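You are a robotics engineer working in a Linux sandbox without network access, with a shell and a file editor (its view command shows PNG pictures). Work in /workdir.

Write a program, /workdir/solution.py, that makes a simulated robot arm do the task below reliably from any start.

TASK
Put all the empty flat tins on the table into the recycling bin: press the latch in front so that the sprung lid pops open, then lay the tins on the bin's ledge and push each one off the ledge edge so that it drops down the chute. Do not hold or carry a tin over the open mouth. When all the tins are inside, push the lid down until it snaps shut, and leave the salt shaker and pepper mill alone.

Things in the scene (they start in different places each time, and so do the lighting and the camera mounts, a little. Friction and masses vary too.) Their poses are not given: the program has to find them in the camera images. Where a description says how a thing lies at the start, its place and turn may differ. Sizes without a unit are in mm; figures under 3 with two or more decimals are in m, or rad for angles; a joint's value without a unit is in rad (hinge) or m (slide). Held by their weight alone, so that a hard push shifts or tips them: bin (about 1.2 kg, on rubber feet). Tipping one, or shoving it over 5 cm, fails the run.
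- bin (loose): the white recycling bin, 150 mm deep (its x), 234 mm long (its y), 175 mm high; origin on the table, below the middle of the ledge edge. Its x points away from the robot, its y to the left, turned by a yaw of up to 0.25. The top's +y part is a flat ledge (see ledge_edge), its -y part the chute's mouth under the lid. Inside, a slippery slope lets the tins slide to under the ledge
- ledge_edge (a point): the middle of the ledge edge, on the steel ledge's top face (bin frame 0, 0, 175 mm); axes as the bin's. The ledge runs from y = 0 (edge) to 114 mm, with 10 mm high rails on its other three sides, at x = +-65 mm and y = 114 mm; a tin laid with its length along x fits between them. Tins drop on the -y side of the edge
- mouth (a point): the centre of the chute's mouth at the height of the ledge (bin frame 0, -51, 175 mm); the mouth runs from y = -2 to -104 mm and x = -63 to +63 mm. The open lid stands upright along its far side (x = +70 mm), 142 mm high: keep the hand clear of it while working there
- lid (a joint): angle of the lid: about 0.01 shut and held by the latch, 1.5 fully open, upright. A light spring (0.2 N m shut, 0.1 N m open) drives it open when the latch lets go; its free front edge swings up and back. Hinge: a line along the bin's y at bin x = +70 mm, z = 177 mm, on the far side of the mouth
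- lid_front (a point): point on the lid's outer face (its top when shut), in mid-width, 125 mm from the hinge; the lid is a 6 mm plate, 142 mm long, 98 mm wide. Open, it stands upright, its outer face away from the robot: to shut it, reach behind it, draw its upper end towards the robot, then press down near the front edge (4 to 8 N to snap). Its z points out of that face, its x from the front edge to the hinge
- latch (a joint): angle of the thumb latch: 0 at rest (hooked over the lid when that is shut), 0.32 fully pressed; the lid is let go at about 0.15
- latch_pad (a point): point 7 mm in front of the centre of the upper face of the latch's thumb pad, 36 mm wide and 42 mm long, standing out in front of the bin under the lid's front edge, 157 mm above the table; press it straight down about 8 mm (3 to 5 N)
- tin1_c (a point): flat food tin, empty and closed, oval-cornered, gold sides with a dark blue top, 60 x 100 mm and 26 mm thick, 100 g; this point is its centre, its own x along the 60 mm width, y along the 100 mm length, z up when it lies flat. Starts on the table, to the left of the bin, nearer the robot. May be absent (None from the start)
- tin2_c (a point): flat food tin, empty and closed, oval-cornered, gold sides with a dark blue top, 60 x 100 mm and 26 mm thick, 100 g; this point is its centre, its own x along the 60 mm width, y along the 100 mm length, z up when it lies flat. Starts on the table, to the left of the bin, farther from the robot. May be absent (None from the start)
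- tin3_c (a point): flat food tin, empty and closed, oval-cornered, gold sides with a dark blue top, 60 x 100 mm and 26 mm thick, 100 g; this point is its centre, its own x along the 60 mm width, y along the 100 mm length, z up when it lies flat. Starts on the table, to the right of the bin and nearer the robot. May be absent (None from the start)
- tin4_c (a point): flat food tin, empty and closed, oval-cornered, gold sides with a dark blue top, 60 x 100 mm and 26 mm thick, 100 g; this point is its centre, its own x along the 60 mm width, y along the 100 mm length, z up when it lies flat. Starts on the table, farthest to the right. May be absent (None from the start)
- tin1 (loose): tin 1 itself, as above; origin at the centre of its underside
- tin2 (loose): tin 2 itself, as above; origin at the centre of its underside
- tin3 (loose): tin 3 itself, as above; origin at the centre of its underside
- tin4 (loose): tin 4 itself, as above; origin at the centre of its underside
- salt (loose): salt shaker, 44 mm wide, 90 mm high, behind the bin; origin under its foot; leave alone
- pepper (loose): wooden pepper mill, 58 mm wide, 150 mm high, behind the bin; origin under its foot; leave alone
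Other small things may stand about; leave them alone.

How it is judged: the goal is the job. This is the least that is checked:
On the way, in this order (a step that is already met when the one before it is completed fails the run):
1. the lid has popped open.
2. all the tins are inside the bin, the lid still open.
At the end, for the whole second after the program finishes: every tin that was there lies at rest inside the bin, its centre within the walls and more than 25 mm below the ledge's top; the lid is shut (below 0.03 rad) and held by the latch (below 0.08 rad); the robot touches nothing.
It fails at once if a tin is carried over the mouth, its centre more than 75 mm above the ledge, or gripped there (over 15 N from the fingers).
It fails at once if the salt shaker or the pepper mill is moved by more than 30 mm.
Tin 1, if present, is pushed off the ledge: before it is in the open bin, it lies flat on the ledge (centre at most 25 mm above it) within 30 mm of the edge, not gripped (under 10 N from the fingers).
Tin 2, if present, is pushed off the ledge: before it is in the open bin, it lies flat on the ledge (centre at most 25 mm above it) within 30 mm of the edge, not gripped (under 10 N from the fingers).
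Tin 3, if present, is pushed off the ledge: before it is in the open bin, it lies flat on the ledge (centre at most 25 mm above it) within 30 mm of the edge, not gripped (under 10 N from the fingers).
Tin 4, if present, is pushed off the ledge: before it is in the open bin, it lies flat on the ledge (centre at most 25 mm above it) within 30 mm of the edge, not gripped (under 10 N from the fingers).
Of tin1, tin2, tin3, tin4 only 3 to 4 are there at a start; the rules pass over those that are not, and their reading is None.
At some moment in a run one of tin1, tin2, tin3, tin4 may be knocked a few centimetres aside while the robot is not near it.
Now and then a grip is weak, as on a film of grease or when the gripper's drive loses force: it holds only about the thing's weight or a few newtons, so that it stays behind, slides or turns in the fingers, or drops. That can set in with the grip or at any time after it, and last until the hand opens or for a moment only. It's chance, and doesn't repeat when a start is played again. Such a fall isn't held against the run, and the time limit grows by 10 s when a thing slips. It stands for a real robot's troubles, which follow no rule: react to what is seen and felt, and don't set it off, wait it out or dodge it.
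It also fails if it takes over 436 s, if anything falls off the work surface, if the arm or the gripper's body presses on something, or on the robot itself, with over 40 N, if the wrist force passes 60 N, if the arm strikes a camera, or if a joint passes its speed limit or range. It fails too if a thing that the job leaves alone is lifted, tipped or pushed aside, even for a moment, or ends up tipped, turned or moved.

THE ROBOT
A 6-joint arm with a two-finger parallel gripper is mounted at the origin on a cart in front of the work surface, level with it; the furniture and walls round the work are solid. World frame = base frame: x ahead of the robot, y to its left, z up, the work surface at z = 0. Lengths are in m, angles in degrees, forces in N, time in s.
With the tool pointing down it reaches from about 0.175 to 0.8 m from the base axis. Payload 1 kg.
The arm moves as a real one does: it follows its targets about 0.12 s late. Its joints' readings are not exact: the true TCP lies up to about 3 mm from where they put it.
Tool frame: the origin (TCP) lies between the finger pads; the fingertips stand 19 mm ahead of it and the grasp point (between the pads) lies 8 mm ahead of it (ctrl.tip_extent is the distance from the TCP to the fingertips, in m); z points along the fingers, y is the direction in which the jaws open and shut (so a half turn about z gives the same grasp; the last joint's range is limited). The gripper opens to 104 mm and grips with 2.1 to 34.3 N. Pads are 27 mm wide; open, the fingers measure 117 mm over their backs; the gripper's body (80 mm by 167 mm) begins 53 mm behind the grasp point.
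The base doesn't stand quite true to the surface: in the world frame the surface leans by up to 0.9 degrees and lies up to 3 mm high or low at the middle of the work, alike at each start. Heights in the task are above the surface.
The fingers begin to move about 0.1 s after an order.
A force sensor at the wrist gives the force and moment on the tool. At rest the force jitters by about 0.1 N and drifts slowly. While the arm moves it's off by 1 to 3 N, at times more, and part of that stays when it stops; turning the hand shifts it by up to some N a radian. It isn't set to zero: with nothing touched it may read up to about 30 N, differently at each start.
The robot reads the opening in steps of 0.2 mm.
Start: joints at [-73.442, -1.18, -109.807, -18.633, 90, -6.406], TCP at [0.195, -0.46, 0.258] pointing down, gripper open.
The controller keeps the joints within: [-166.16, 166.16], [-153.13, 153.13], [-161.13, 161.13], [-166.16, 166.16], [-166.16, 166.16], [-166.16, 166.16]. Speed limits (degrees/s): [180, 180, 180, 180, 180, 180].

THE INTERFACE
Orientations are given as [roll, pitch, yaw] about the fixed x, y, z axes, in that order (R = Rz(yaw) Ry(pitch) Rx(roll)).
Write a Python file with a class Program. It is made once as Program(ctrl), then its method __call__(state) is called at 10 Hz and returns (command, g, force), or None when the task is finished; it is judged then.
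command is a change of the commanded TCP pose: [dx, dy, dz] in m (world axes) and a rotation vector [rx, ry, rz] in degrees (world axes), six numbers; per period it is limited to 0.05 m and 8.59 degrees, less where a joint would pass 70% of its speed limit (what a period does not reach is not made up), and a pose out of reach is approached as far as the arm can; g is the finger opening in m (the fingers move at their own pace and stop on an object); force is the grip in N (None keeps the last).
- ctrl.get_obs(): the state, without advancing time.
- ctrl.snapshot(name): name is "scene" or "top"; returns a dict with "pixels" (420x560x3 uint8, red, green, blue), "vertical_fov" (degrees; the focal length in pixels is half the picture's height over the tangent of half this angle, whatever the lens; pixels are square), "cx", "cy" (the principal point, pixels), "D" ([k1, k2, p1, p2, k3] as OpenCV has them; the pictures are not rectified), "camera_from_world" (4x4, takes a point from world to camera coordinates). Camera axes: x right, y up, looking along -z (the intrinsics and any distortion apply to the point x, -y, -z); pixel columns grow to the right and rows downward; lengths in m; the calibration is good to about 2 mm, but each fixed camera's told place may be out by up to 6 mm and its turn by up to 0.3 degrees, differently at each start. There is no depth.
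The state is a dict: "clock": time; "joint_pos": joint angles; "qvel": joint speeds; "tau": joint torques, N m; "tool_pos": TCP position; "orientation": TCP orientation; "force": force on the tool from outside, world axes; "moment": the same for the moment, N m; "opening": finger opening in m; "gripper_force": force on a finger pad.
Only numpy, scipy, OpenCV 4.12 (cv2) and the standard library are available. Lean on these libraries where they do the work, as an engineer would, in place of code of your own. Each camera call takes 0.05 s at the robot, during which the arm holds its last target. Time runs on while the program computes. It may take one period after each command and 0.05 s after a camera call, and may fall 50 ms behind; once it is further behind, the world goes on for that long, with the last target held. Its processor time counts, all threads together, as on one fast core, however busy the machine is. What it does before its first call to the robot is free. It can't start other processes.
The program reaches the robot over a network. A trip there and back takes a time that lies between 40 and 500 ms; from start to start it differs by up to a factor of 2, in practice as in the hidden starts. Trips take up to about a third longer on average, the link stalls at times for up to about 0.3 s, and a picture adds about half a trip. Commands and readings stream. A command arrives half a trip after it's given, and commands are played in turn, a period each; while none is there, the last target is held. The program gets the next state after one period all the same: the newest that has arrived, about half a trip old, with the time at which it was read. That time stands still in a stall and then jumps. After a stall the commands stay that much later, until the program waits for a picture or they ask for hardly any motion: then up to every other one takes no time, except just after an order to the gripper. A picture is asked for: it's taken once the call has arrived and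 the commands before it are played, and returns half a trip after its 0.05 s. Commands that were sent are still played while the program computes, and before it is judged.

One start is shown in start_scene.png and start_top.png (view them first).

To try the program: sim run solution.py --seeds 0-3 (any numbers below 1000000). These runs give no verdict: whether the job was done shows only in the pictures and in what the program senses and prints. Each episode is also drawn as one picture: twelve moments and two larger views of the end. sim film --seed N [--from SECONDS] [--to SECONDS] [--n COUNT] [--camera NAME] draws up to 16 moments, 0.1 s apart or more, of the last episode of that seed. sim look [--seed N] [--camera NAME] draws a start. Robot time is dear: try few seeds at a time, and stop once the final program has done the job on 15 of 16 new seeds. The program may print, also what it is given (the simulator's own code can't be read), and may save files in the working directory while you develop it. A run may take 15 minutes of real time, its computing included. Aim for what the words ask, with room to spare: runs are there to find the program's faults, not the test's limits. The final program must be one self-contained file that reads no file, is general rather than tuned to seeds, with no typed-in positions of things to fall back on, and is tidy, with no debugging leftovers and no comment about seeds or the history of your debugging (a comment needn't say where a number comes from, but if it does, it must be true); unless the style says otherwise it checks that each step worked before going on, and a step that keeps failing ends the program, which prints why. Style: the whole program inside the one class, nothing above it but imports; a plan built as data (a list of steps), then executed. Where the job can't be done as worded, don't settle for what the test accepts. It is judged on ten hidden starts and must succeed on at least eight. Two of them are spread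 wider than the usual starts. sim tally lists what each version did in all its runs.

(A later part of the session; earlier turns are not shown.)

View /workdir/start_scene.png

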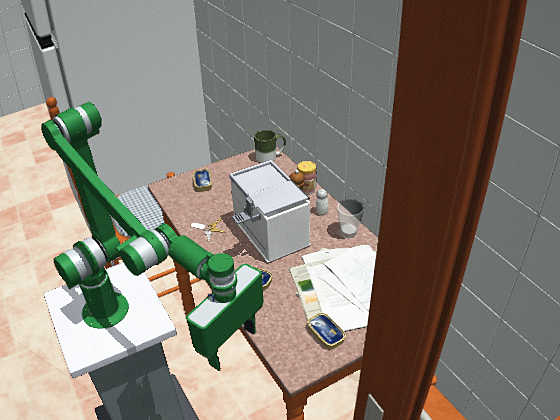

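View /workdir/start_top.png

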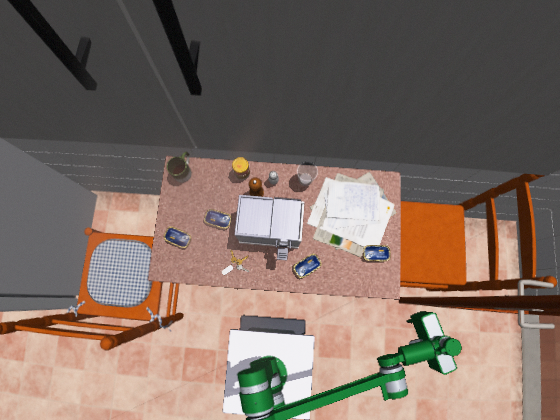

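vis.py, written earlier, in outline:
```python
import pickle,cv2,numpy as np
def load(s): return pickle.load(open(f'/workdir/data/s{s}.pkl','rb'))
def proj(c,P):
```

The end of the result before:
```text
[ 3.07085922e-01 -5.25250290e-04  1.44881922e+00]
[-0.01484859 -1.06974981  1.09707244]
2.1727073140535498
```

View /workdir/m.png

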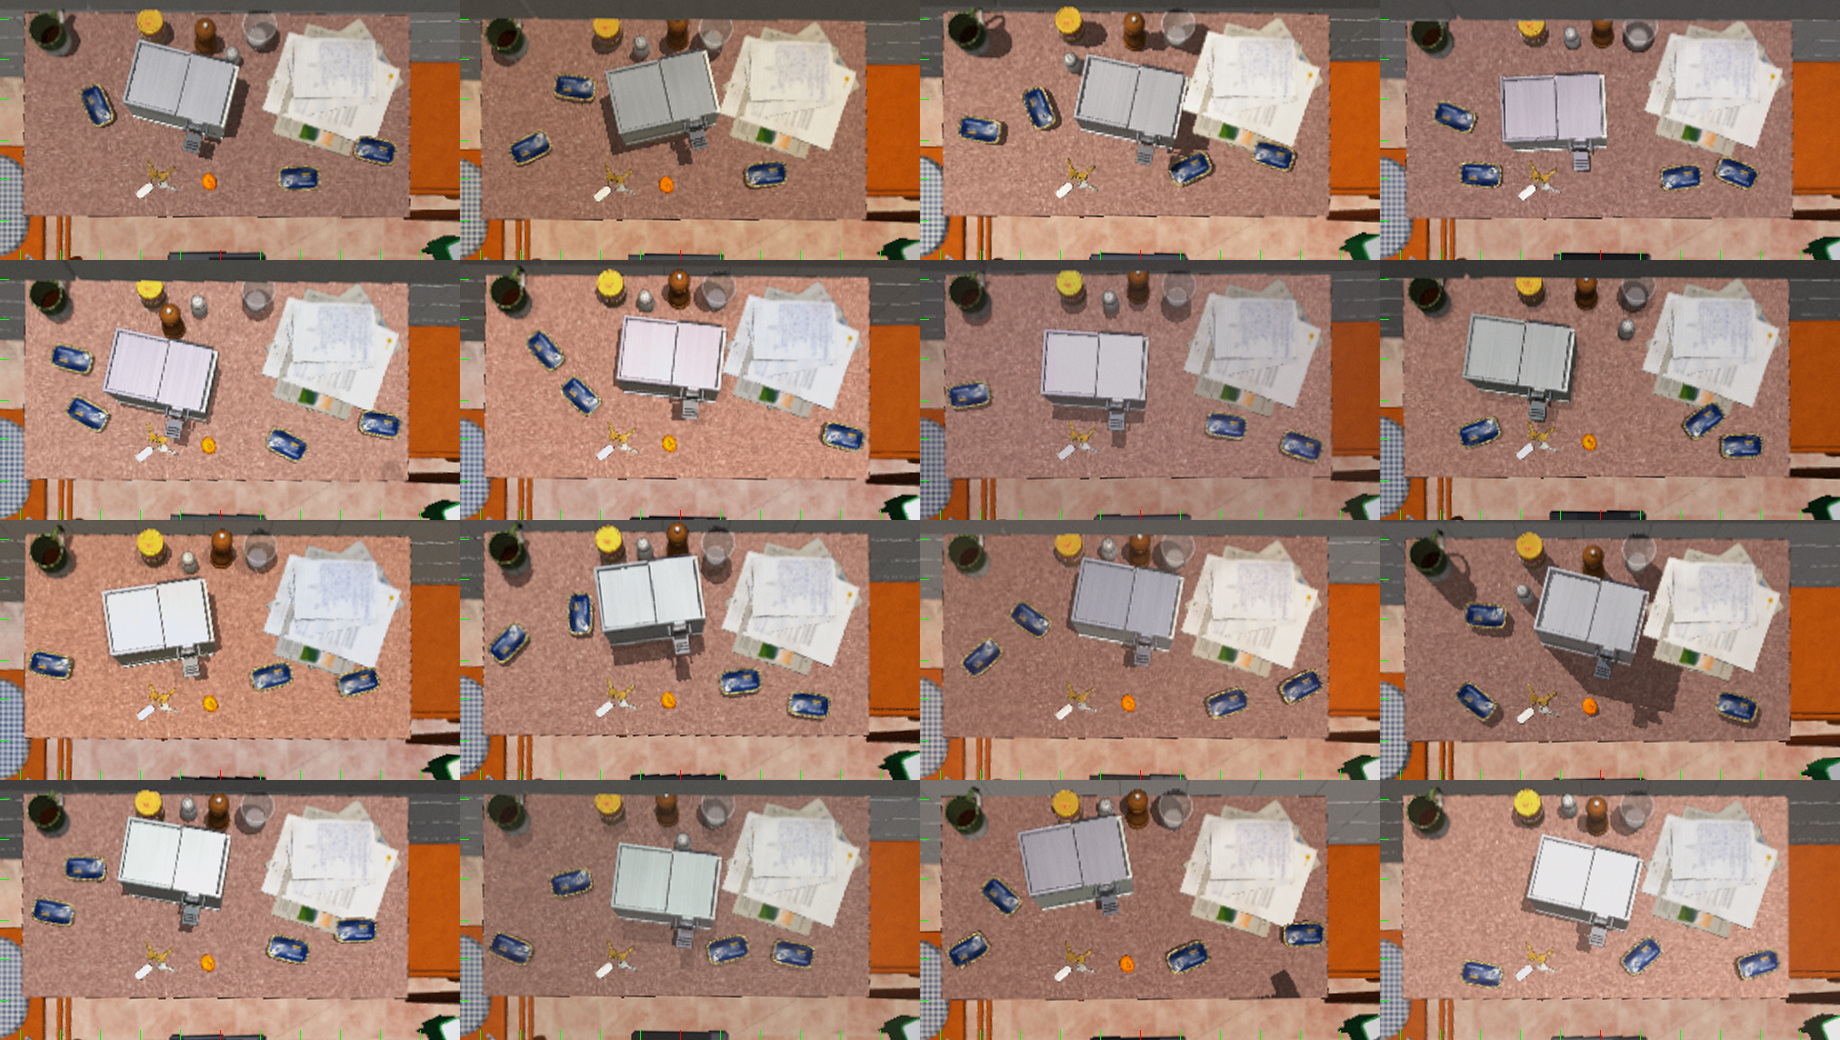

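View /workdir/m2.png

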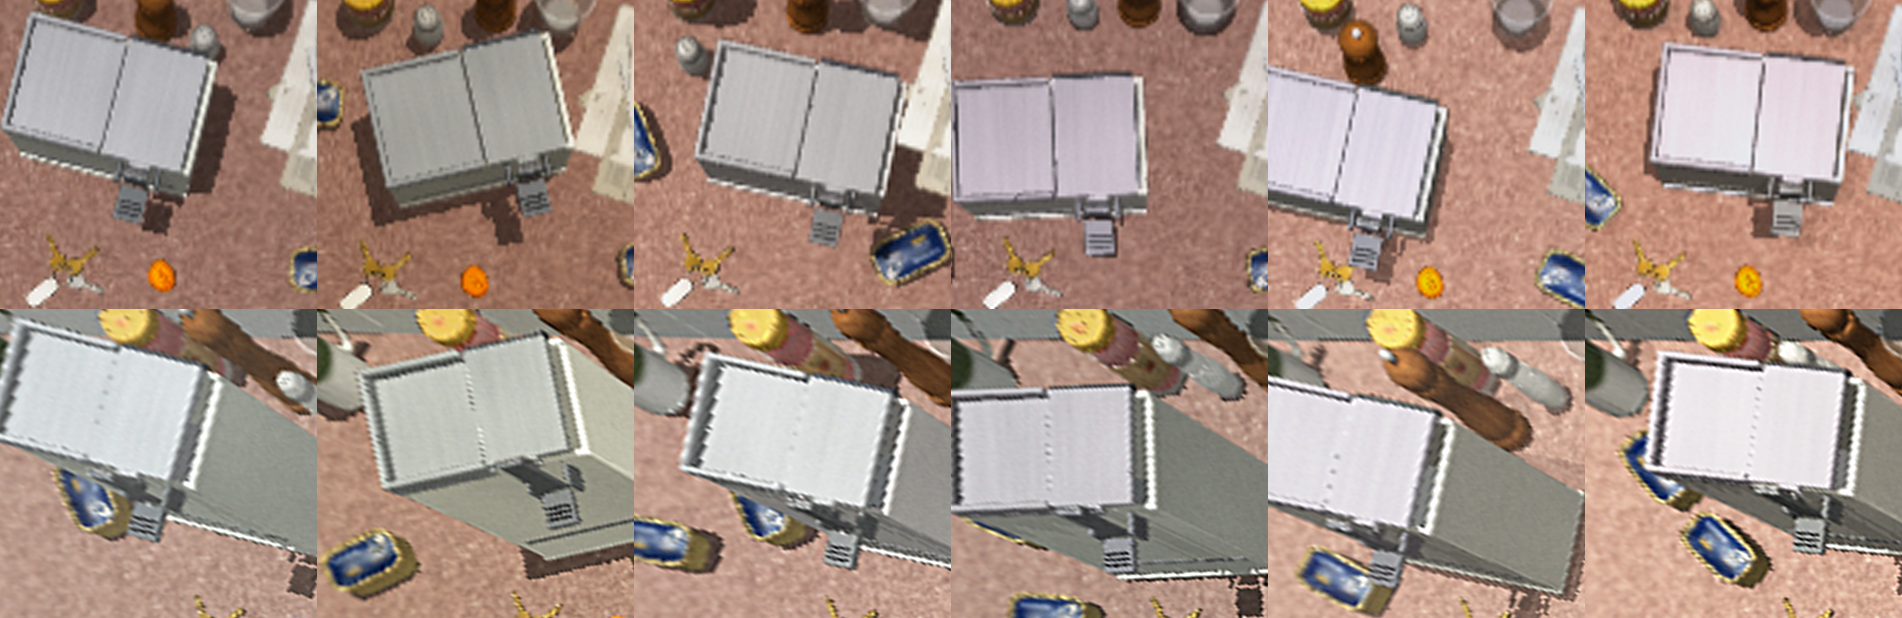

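```bash
cd /workdir; cat > v2.py <<'E'
from vis import *
from scipy.optimize import minimize
def patch(c,p,z,hx,hy,res,interp=cv2.INTER_CUBIC):
    X,Y=np.meshgrid(np.arange(hx,-hx,-res),np.arange(hy,-hy,-res),indexing='ij')
    co,si=np.cos(p[2]),np.sin(p[2])
    uv=proj(c,np.stack([p[0]+co*X-si*Y,p[1]+si*X+co*Y,0*X+z],-1)).astype(np.float32)
    return cv2.remap(c['pixels'],uv[...,0],uv[...,1],interp)
def coarse(c):
    res=.003;im=rect(c,.178,(.25,.85),(-.4,.4),res).astype(np.float32)
    g=im.mean(2);red=(im[...,0]-im[...,1:].mean(2))/(g+10)
    neutral=np.clip(1-np.abs(red)/.2,0,1)
    gx,gy=cv2.Sobel(np.log(g+10),-1,1,0),cv2.Sobel(np.log(g+10),-1,0,1)
    flat=neutral*np.exp(-(np.hypot(gx,gy)/.4)**2)
    best=(-1,)
    for yaw in np.arange(-.45,.46,.03):
        X,Y=np.meshgrid(np.arange(45,-46,-1)*res,np.arange(55,-56,-1)*res,indexing='ij')
        x=np.cos(yaw)*X+np.sin(yaw)*Y;y=-np.sin(yaw)*X+np.cos(yaw)*Y
        t=((abs(x)<.063)&(y>-.098)&(y<.108)&(abs(y+.001)>.005)).astype(np.float32)
        r=cv2.matchTemplate(flat,t,cv2.TM_CCOEFF_NORMED);_,v,_,l=cv2.minMaxLoc(r)
        if v>best[0]:best=(v,.85-(l[1]+45)*res,.4-(l[0]+55)*res,yaw)
    return best
if __name__=='__main__':
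  ims=[]
  for s in range(16):
    d=load(s);b=coarse(d['top']);print(s,np.round(b,3))
    ims.append(patch(d['top'],b[1:],.178,.16,.16,.0007)[...,::-1])
  cv2.imwrite('m.png',np.vstack([np.hstack(ims[i:i+4]) for i in range(0,16,4)]))
E
python3 v2.py
```

View /workdir/m.png

```text
0 [ 0.911  0.604  0.085 -0.24 ]
1 [0.899 0.589 0.034 0.24 ]
2 [ 0.841  0.574  0.016 -0.18 ]
3 [0.92  0.553 0.1   0.06 ]
4 [ 0.932  0.544  0.13  -0.21 ]
5 [ 0.818  0.583  0.016 -0.09 ]
6 [ 0.931  0.556  0.097 -0.06 ]
7 [ 0.931  0.583  0.178 -0.12 ]
8 [0.939 0.574 0.136 0.15 ]
9 [0.888 0.628 0.064 0.15 ]
10 [ 0.896  0.616  0.025 -0.15 ]
11 [ 0.856  0.586  0.016 -0.21 ]
12 [ 0.913  0.616  0.097 -0.15 ]
13 [ 0.865  0.565  0.025 -0.09 ]
14 [0.874 0.622 0.142 0.18 ]
15 [ 0.891  0.571  0.028 -0.21 ]
```

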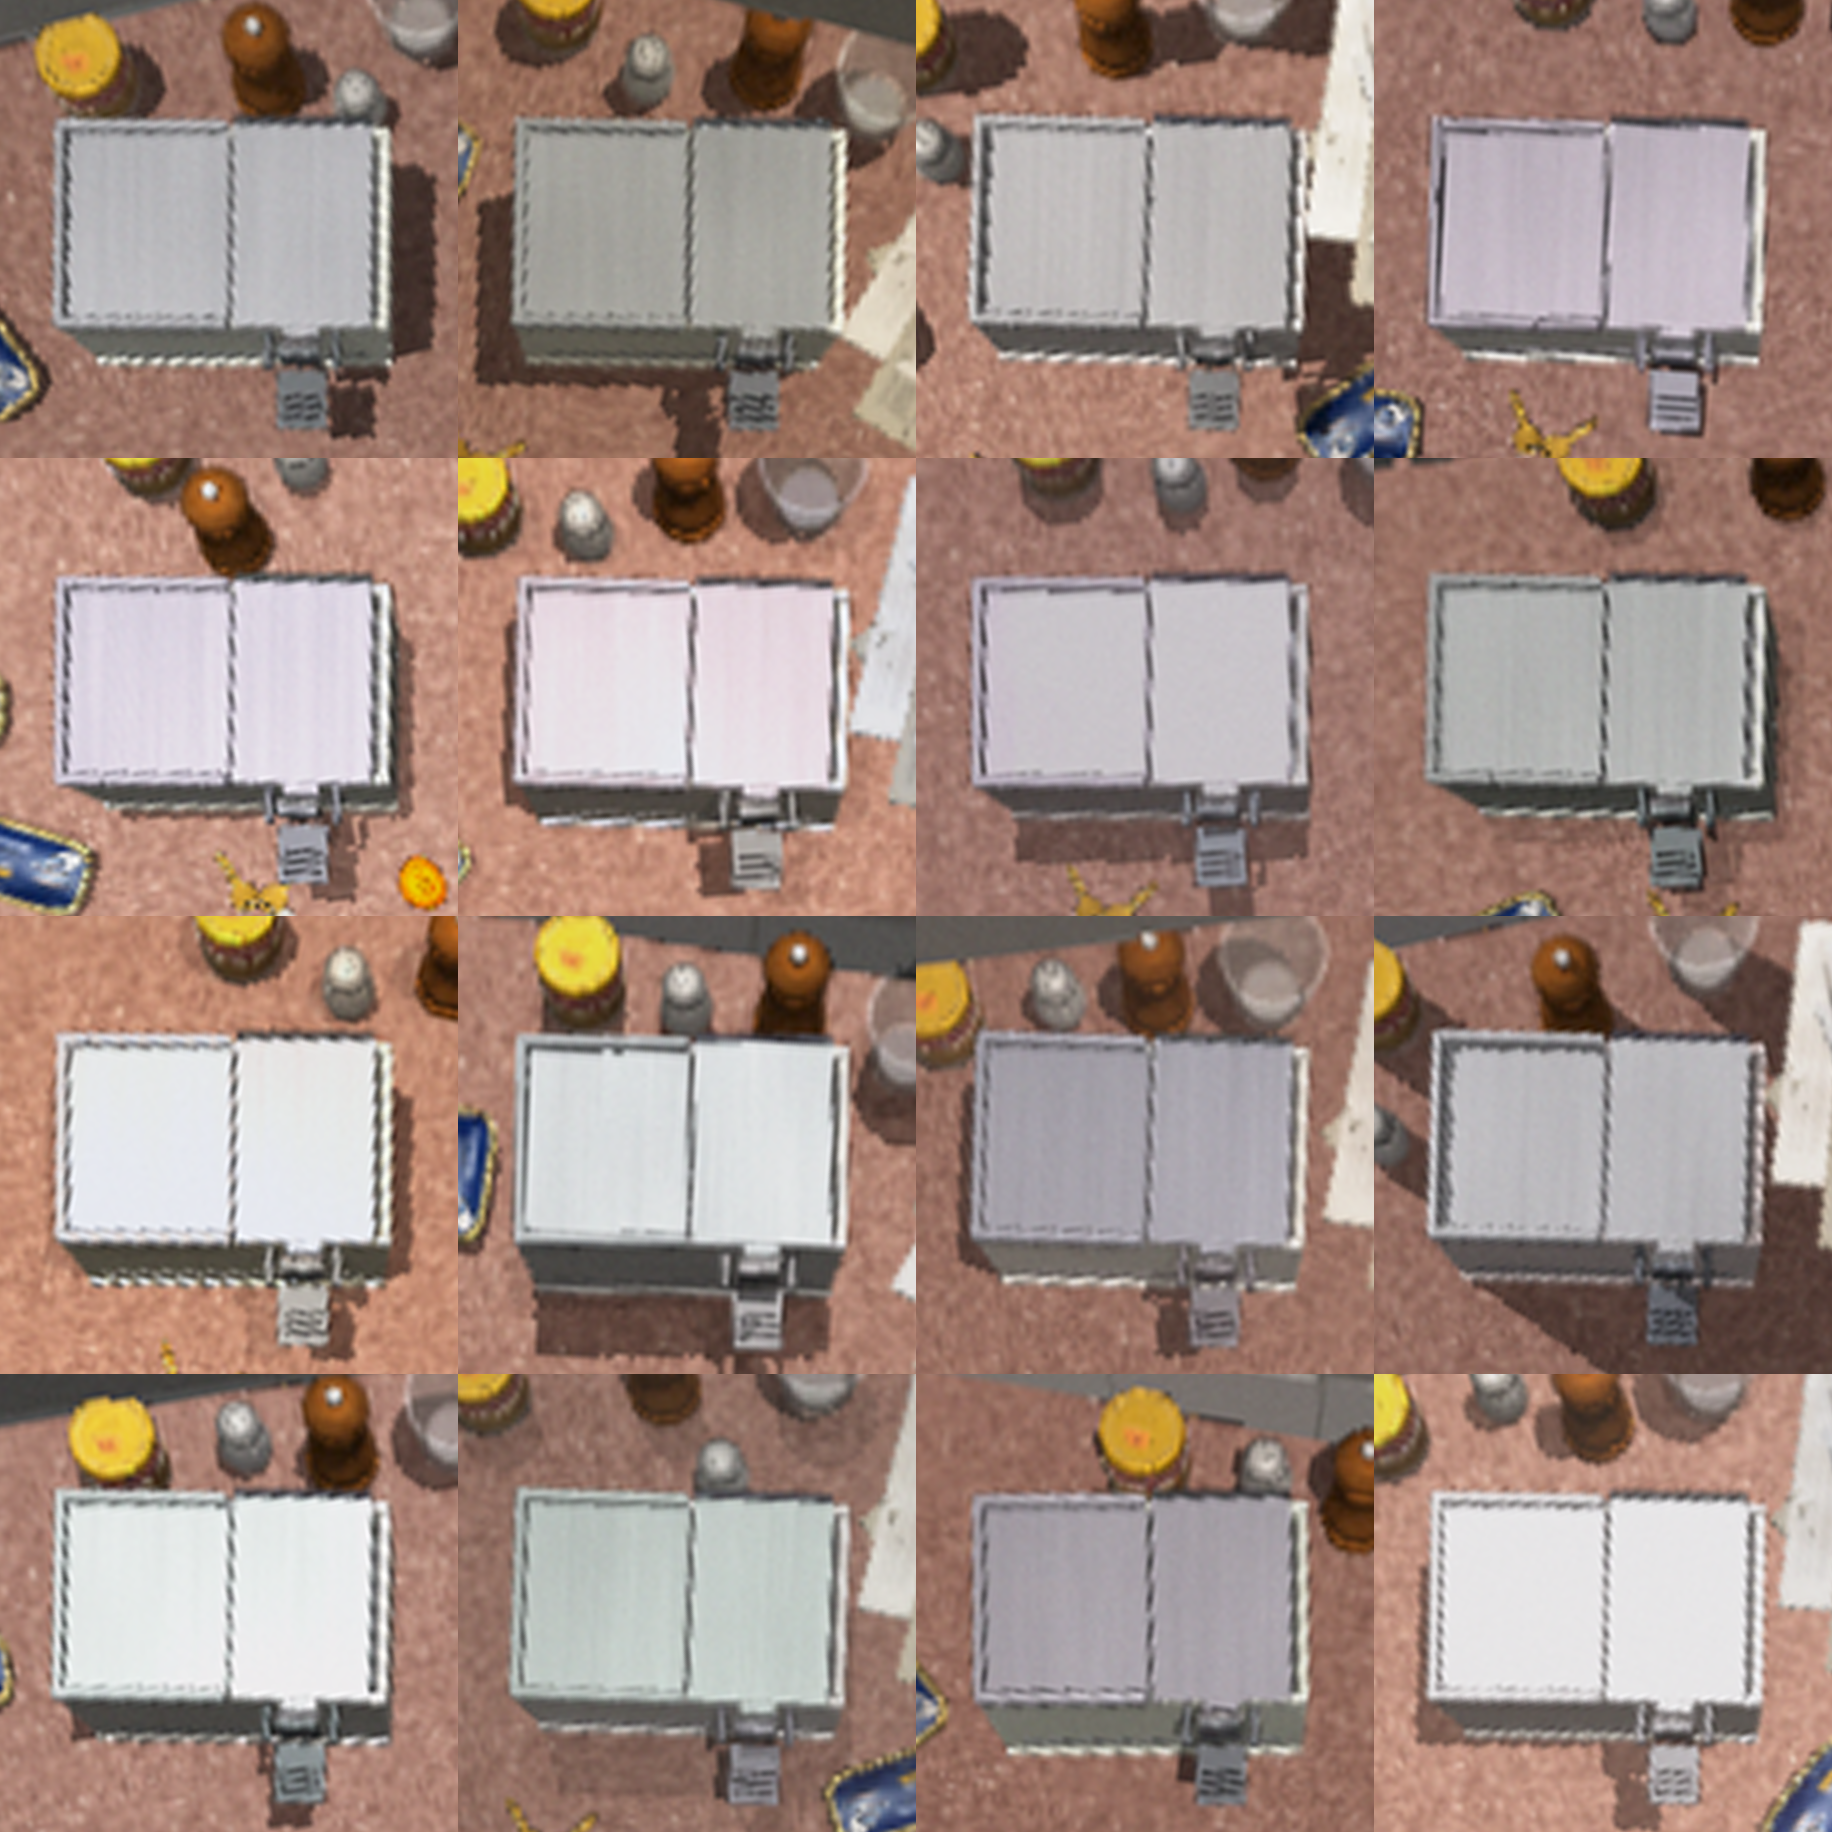

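```bash
cd /workdir; cat > ex1.py <<'E'
import numpy as np, pickle
from scipy.spatial.transform import Rotation as R
class Program:
    def __init__(s,ctrl):
        s.c=ctrl; s.gen=None; s.log=[]; s.pics=[]; s.g=.104
    def __call__(s,st):
        s.st=st
        if s.gen is None:
            s.p=st['tool_pos'].copy(); s.r=R.from_euler('xyz',st['orientation'],degrees=True); s.gen=s.run()
        c=next(s.gen,None)
        s.log.append((st,s.p.copy()))
        if c is None:
            pickle.dump((s.log,s.pics),open('/workdir/data/ex1.pkl','wb')); return None
        return c,s.g,20
    def wait(s,n):
        for i in range(n): yield np.zeros(6)
    def move(s,p,yaw,v=.25,pitch=0):
        r=R.from_euler('xyz',[180,pitch,yaw],degrees=True)
        d=np.array(p)-s.p; w=np.degrees((r*s.r.inv()).as_rotvec())
        n=int(max(np.linalg.norm(d)/v*15,np.linalg.norm(w)/60*15,3))
        u=(1-np.cos(np.linspace(0,np.pi,n+1)))/2
        for k in np.diff(u):
            s.p=s.p+d*k; yield np.r_[d*k,w*k]
        s.r=r
    def pic(s):
        yield from s.wait(10)
        s.pics.append({'top':s.c.snapshot('top'),'scene':s.c.snapshot('scene'),'st':s.st})
        print(s.st['clock'],s.p.round(4),(s.st['tool_pos']-s.p).round(4),s.st['orientation'].round(2),s.st['force'].round(1),s.st['joint_pos'].round(1))
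    def touch(s):
        yield from s.wait(8)
        f0=s.st['force'].copy()
        for i in range(200):
            if s.st['force'][2]-f0[2]>4: break
            s.p[2]-=.0004; yield np.array([0,0,-.0004,0,0,0])
        yield from s.wait(8)
        print('touch',s.p.round(4),s.st['tool_pos'].round(4),(s.st['force']-f0).round(1))
    def run(s):
        yield from s.pic()
        for p,y in (((.4,-.3,.26),0),((.4,-.3,.26),90),((.45,0,.26),0),((.55,.1,.26),0),((.55,.1,.26),90),((.72,0.05,.33),0),((.5,.3,.26),90),((.5,.3,.26),0)):
            yield from s.move(p,y); yield from s.pic()
        s.g=0
        for x,y in ((.4,.38),(.65,.42)):
            yield from s.move((x,y,.26),0)
            yield from s.move((x,y,.035),0); yield from s.touch(); yield from s.pic()
            yield from s.move((x,y,.26),0)
        yield from s.move((.35,0,.26),0)
        yield from s.move((.35,-.35,.26),0)
        yield from s.move((.35,-.35,.035),0); yield from s.touch(); yield from s.pic()
        yield from s.move((.35,-.35,.1),0,pitch=-40); yield from s.pic()
        s.g=.104
        yield from s.move((.35,-.35,.15),50,pitch=0); yield from s.pic()
E
sim run ex1.py --seeds 0; ls pics
```

```text
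seed 0: ran (80.73 s)
  peaks (forces smoothed over 0.04 s; joint_speed as a share of its limit): {'wrist_N': 27.87, 'joint_speed': 0.51}
  printed:
    0.85 [ 0.1932 -0.4589  0.2541] [ 0. -0.  0.] [179.97   0.59 -67.14] [  8.4  16.  -27.1] [ -73.6   -1.1 -110.   -18.3   89.9   -6.4]
    4.4667 [ 0.4  -0.3   0.26] [ 0.002  -0.0012  0.0034] [-179.97   -0.6     0.18] [  7.1  16.1 -27.4] [ -43.4   -1.3 -109.1  -18.3   90.4  -43.6]
    8.725 [ 0.4  -0.3   0.26] [ 0.0018 -0.0015  0.0034] [-179.97   -0.6    90.12] [  7.6  14.5 -26.8] [ -43.4   -1.  -108.4  -17.    90.4 -133.5]
    13.0 [0.45 0.   0.26] [ 0.0018 -0.0012  0.0034] [-1.7997e+02 -6.0000e-01  1.0000e-01] [  7.8  15.7 -27.1] [  -7.3   -9.9 -117.   -17.6   90.1   -7.4]
    15.8333 [0.55 0.1  0.26] [ 0.0018 -0.0014  0.0035] [-1.7997e+02 -6.1000e-01  1.1000e-01] [  7.3  15.8 -27.2] [  4.4   8.  -99.3 -18.   90.    4.3]
    20.0667 [0.55 0.1  0.26] [ 0.0018 -0.0015  0.0034] [-179.97   -0.6    90.14] [  8.   14.8 -26.9] [  4.2   8.2 -98.8 -17.1  90.6 -85.9]
    24.3083 [0.72 0.05 0.33] [ 0.0018 -0.0014  0.0034] [-1.7997e+02 -6.0000e-01  6.0000e-02] [  7.3  15.8 -27.5] [ -0.6  33.9 -53.2   2.3  90.   -0.6]
    28.4167 [0.5  0.3  0.26] [ 0.0019 -0.0016  0.0035] [-179.98   -0.61   90.12] [  7.4  14.8 -26.8] [ 25.1  11.8 -94.7 -16.8  90.6 -65. ]
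    32.825 [0.5  0.3  0.26] [ 0.0016 -0.0016  0.0033] [-1.7998e+02 -5.8000e-01  7.0000e-02] [  7.3  15.8 -26.9] [ 25.3  11.7 -95.  -17.3  89.8  25.3]
    touch [0.4    0.38   0.0198] [0.402  0.3786 0.0253] [-9.9 -7.9 16.5]
    42.2583 [0.4    0.38   0.0198] [ 0.002  -0.0014  0.0055] [-179.88   -0.74    0.31] [ -2.9   8.2 -10.5] [  37.6   31.1 -114.5  -56.3   89.6   37.3]
    touch [0.65  0.42  0.017] [0.6524 0.4188 0.0234] [-7.4 -4.4 10.1]
    54.675 [0.65  0.42  0.017] [ 0.0024 -0.0012  0.0064] [-1.7989e+02 -7.7000e-01  1.3000e-01] [ -0.2  11.2 -16.9] [ 28.6  58.1 -62.7 -31.6  89.7  28.5]
    touch [ 0.35   -0.35    0.0134] [ 0.352  -0.3514  0.0192] [-11.   11.7  21.6]
    71.575 [ 0.35   -0.35    0.0134] [ 0.002  -0.0014  0.0058] [ 1.7959e+02 -4.7000e-01  8.0000e-02] [-4.2 27.5 -4.4] [ -51.4   26.7 -124.7  -62.    90.1  -51.5]
    74.6083 [ 0.35 -0.35  0.1 ] [ 0.0018 -0.0015  0.0034] [ 1.7993e+02 -4.0590e+01  1.4000e-01] [  7.3  15.8 -27.4] [ -64.4   23.8 -136.2  -90.3  125.9  -57.9]
    78.1667 [ 0.35 -0.35  0.15] [ 0.0021 -0.0012  0.0034] [-179.97   -0.62   50.18] [  7.2  15.1 -26.9] [ -51.6    7.1 -119.7  -36.6   90.6 -101.8]
seed 0 drawn, picture: /workdir/pics/film_19_0.png
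1 run
film_19_0.png
look_1.png
look_2.png
```

```bash
cd /workdir; cat > v3.py <<'E'
from v2 import *
log,pics=pickle.load(open('data/ex1.pkl','rb'))
ims=[];im2=[]
for p in pics[:12]:
    st=p['st'];t=st['tool_pos']
    ims.append(patch(p['top'],(t[0],t[1],np.radians(st['orientation'][2])),t[2]+.12,.14,.14,.0006)[...,::-1])
cv2.imwrite('m.png',np.vstack([np.hstack(ims[i:i+4]) for i in range(0,12,4)]))
cv2.imwrite('m2.png',np.vstack([np.hstack([cv2.resize(pics[i][n]['pixels'][...,::-1],None,fx=1.15,fy=1.15) for i in ii]) for n,ii in (('scene',(1,4,6)),('top',(1,4,6)),('scene',(10,11,13)))]))
for st,p in log[425:445]: print(round(st['clock'],2),p.round(4),st['tool_pos'].round(4),st['force'].round(1))
F=np.array([s['force'] for s,p in log]);t=[s['clock'] for s,p in log]
print(np.c_[t,F][20:80].round(1))
E
python3 v3.py
```

View /workdir/m.png

View /workdir/m2.png

```text
52.86 [0.65  0.42  0.017] [0.652  0.4186 0.0235] [  4.5  13.6 -22.8]
52.92 [0.65  0.42  0.017] [0.6521 0.4186 0.0234] [  2.5  12.5 -20.9]
53.07 [0.65  0.42  0.017] [0.6521 0.4187 0.0234] [  0.6  11.8 -18.8]
53.17 [0.65  0.42  0.017] [0.6521 0.4187 0.0234] [ -0.8  10.8 -17.2]
53.26 [0.65  0.42  0.017] [0.6521 0.4187 0.0234] [ -2.1  10.2 -16.3]
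53.34 [0.65  0.42  0.017] [0.6524 0.4188 0.0234] [ -0.   11.6 -17. ]
53.47 [0.65  0.42  0.017] [0.6524 0.4188 0.0234] [ -0.2  11.5 -16.9]
53.56 [0.65  0.42  0.017] [0.6524 0.4188 0.0234] [ -0.2  11.4 -17.2]
53.67 [0.65  0.42  0.017] [0.6524 0.4188 0.0234] [ -0.2  11.5 -16.9]
53.75 [0.65  0.42  0.017] [0.6524 0.4188 0.0234] [ -0.4  11.3 -17.1]
53.86 [0.65  0.42  0.017] [0.6524 0.4188 0.0234] [ -0.1  11.4 -17.3]
53.98 [0.65  0.42  0.017] [0.6524 0.4188 0.0234] [ -0.2  11.1 -17.1]
54.02 [0.65  0.42  0.017] [0.6524 0.4188 0.0234] [ -0.3  11.4 -17.2]
54.17 [0.65  0.42  0.017] [0.6524 0.4188 0.0234] [ -0.5  11.2 -17.2]
54.27 [0.65  0.42  0.017] [0.6524 0.4188 0.0234] [ -0.1  11.1 -16.9]
54.35 [0.65  0.42  0.017] [0.6524 0.4188 0.0234] [ -0.3  11.4 -16.9]
54.45 [0.65  0.42  0.017] [0.6524 0.4188 0.0234] [ -0.2  11.4 -16.9]
54.57 [0.65  0.42  0.017] [0.6524 0.4188 0.0234] [ -0.2  11.4 -17.1]
54.67 [0.65 0.42 0.02] [0.6524 0.4188 0.0234] [ -0.2  11.2 -16.9]
55.88 [0.65  0.42  0.029] [0.6524 0.4188 0.0234] [ -0.3  11.5 -17.2]
[[  2.9   8.4  15.1 -27. ]
 [  3.    7.8  14.4 -26.2]
 [  3.1   7.8  18.  -25.6]
 [  3.2   7.   15.6 -28.3]
 [  3.2   7.8  15.5 -26.3]
 [  3.4   7.4  16.  -28.1]
 [  3.5   7.6  17.5 -27.7]
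 [  3.6   8.1  15.4 -27.3]
 [  3.7   6.5  15.5 -27.1]
 [  3.8   8.2  15.8 -26.3]
 [  3.9   7.9  15.8 -27.2]
 [  4.    7.2  15.8 -27. ]
 [  4.1   7.1  15.9 -27. ]
 [  4.2   7.   16.  -27. ]
 [  4.3   7.4  16.1 -26.9]
 [  4.4   7.2  16.  -27.2]
 [  4.5   7.1  16.1 -27.4]
 [  5.6   7.2  16.  -27. ]
 [  5.7   7.1  16.1 -27.4]
 [  5.8   7.1  15.9 -27.2]
 [  5.9   7.4  15.9 -26.8]
 [  6.    7.1  16.2 -27. ]
 [  6.1   7.2  16.1 -27.2]
 [  6.2   6.8  14.7 -27. ]
 [  6.3   6.4  15.2 -26.4]
 [  6.4   6.2  15.6 -27.7]
 [  6.5   6.   14.7 -27.7]
 [  6.6   6.4  15.3 -27. ]
 [  6.7   9.   15.6 -26.6]
 [  6.8   7.5  14.5 -27.3]
 [  6.9   5.9  15.4 -26.2]
 [  7.    7.3  14.4 -27. ]
 [  7.1   6.6  15.6 -25.7]
 [  7.2   6.9  15.3 -26.8]
 [  7.3   8.1  15.2 -27.1]
 [  7.4   7.1  15.1 -25.9]
 [  7.5   7.7  15.3 -27.1]
 [  7.6   7.5  14.8 -27.5]
 [  7.7   7.5  15.2 -27.4]
 [  7.8   7.8  15.2 -26.9]
 [  7.9   7.5  15.9 -26.6]
 [  8.    7.4  14.2 -27. ]
 [  8.1   7.9  15.1 -26.7]
 [  8.2   7.5  14.6 -26.7]
 [  8.3   7.7  14.5 -27. ]
 [  8.4   7.4  14.5 -26.7]
 [  8.5   7.4  14.5 -26.9]
 [  8.6   7.6  14.3 -26.9]
 [  8.7   7.6  14.5 -26.8]
 [  9.9   7.5  14.5 -26.8]
 [ 10.    7.5  14.5 -26.8]
 [ 10.1   7.4  14.3 -26.7]
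 [ 10.2   7.2  14.7 -26.8]
 [ 10.3   7.9  14.  -26.5]
 [ 10.4   7.5  14.  -27.5]
 [ 10.5   7.9  13.5 -27.1]
 [ 10.6   7.4  14.2 -26.1]
 [ 10.7   8.4  13.8 -25. ]
 [ 10.8   5.8  12.4 -26.5]
 [ 10.9   8.5  13.4 -27.2]]
```

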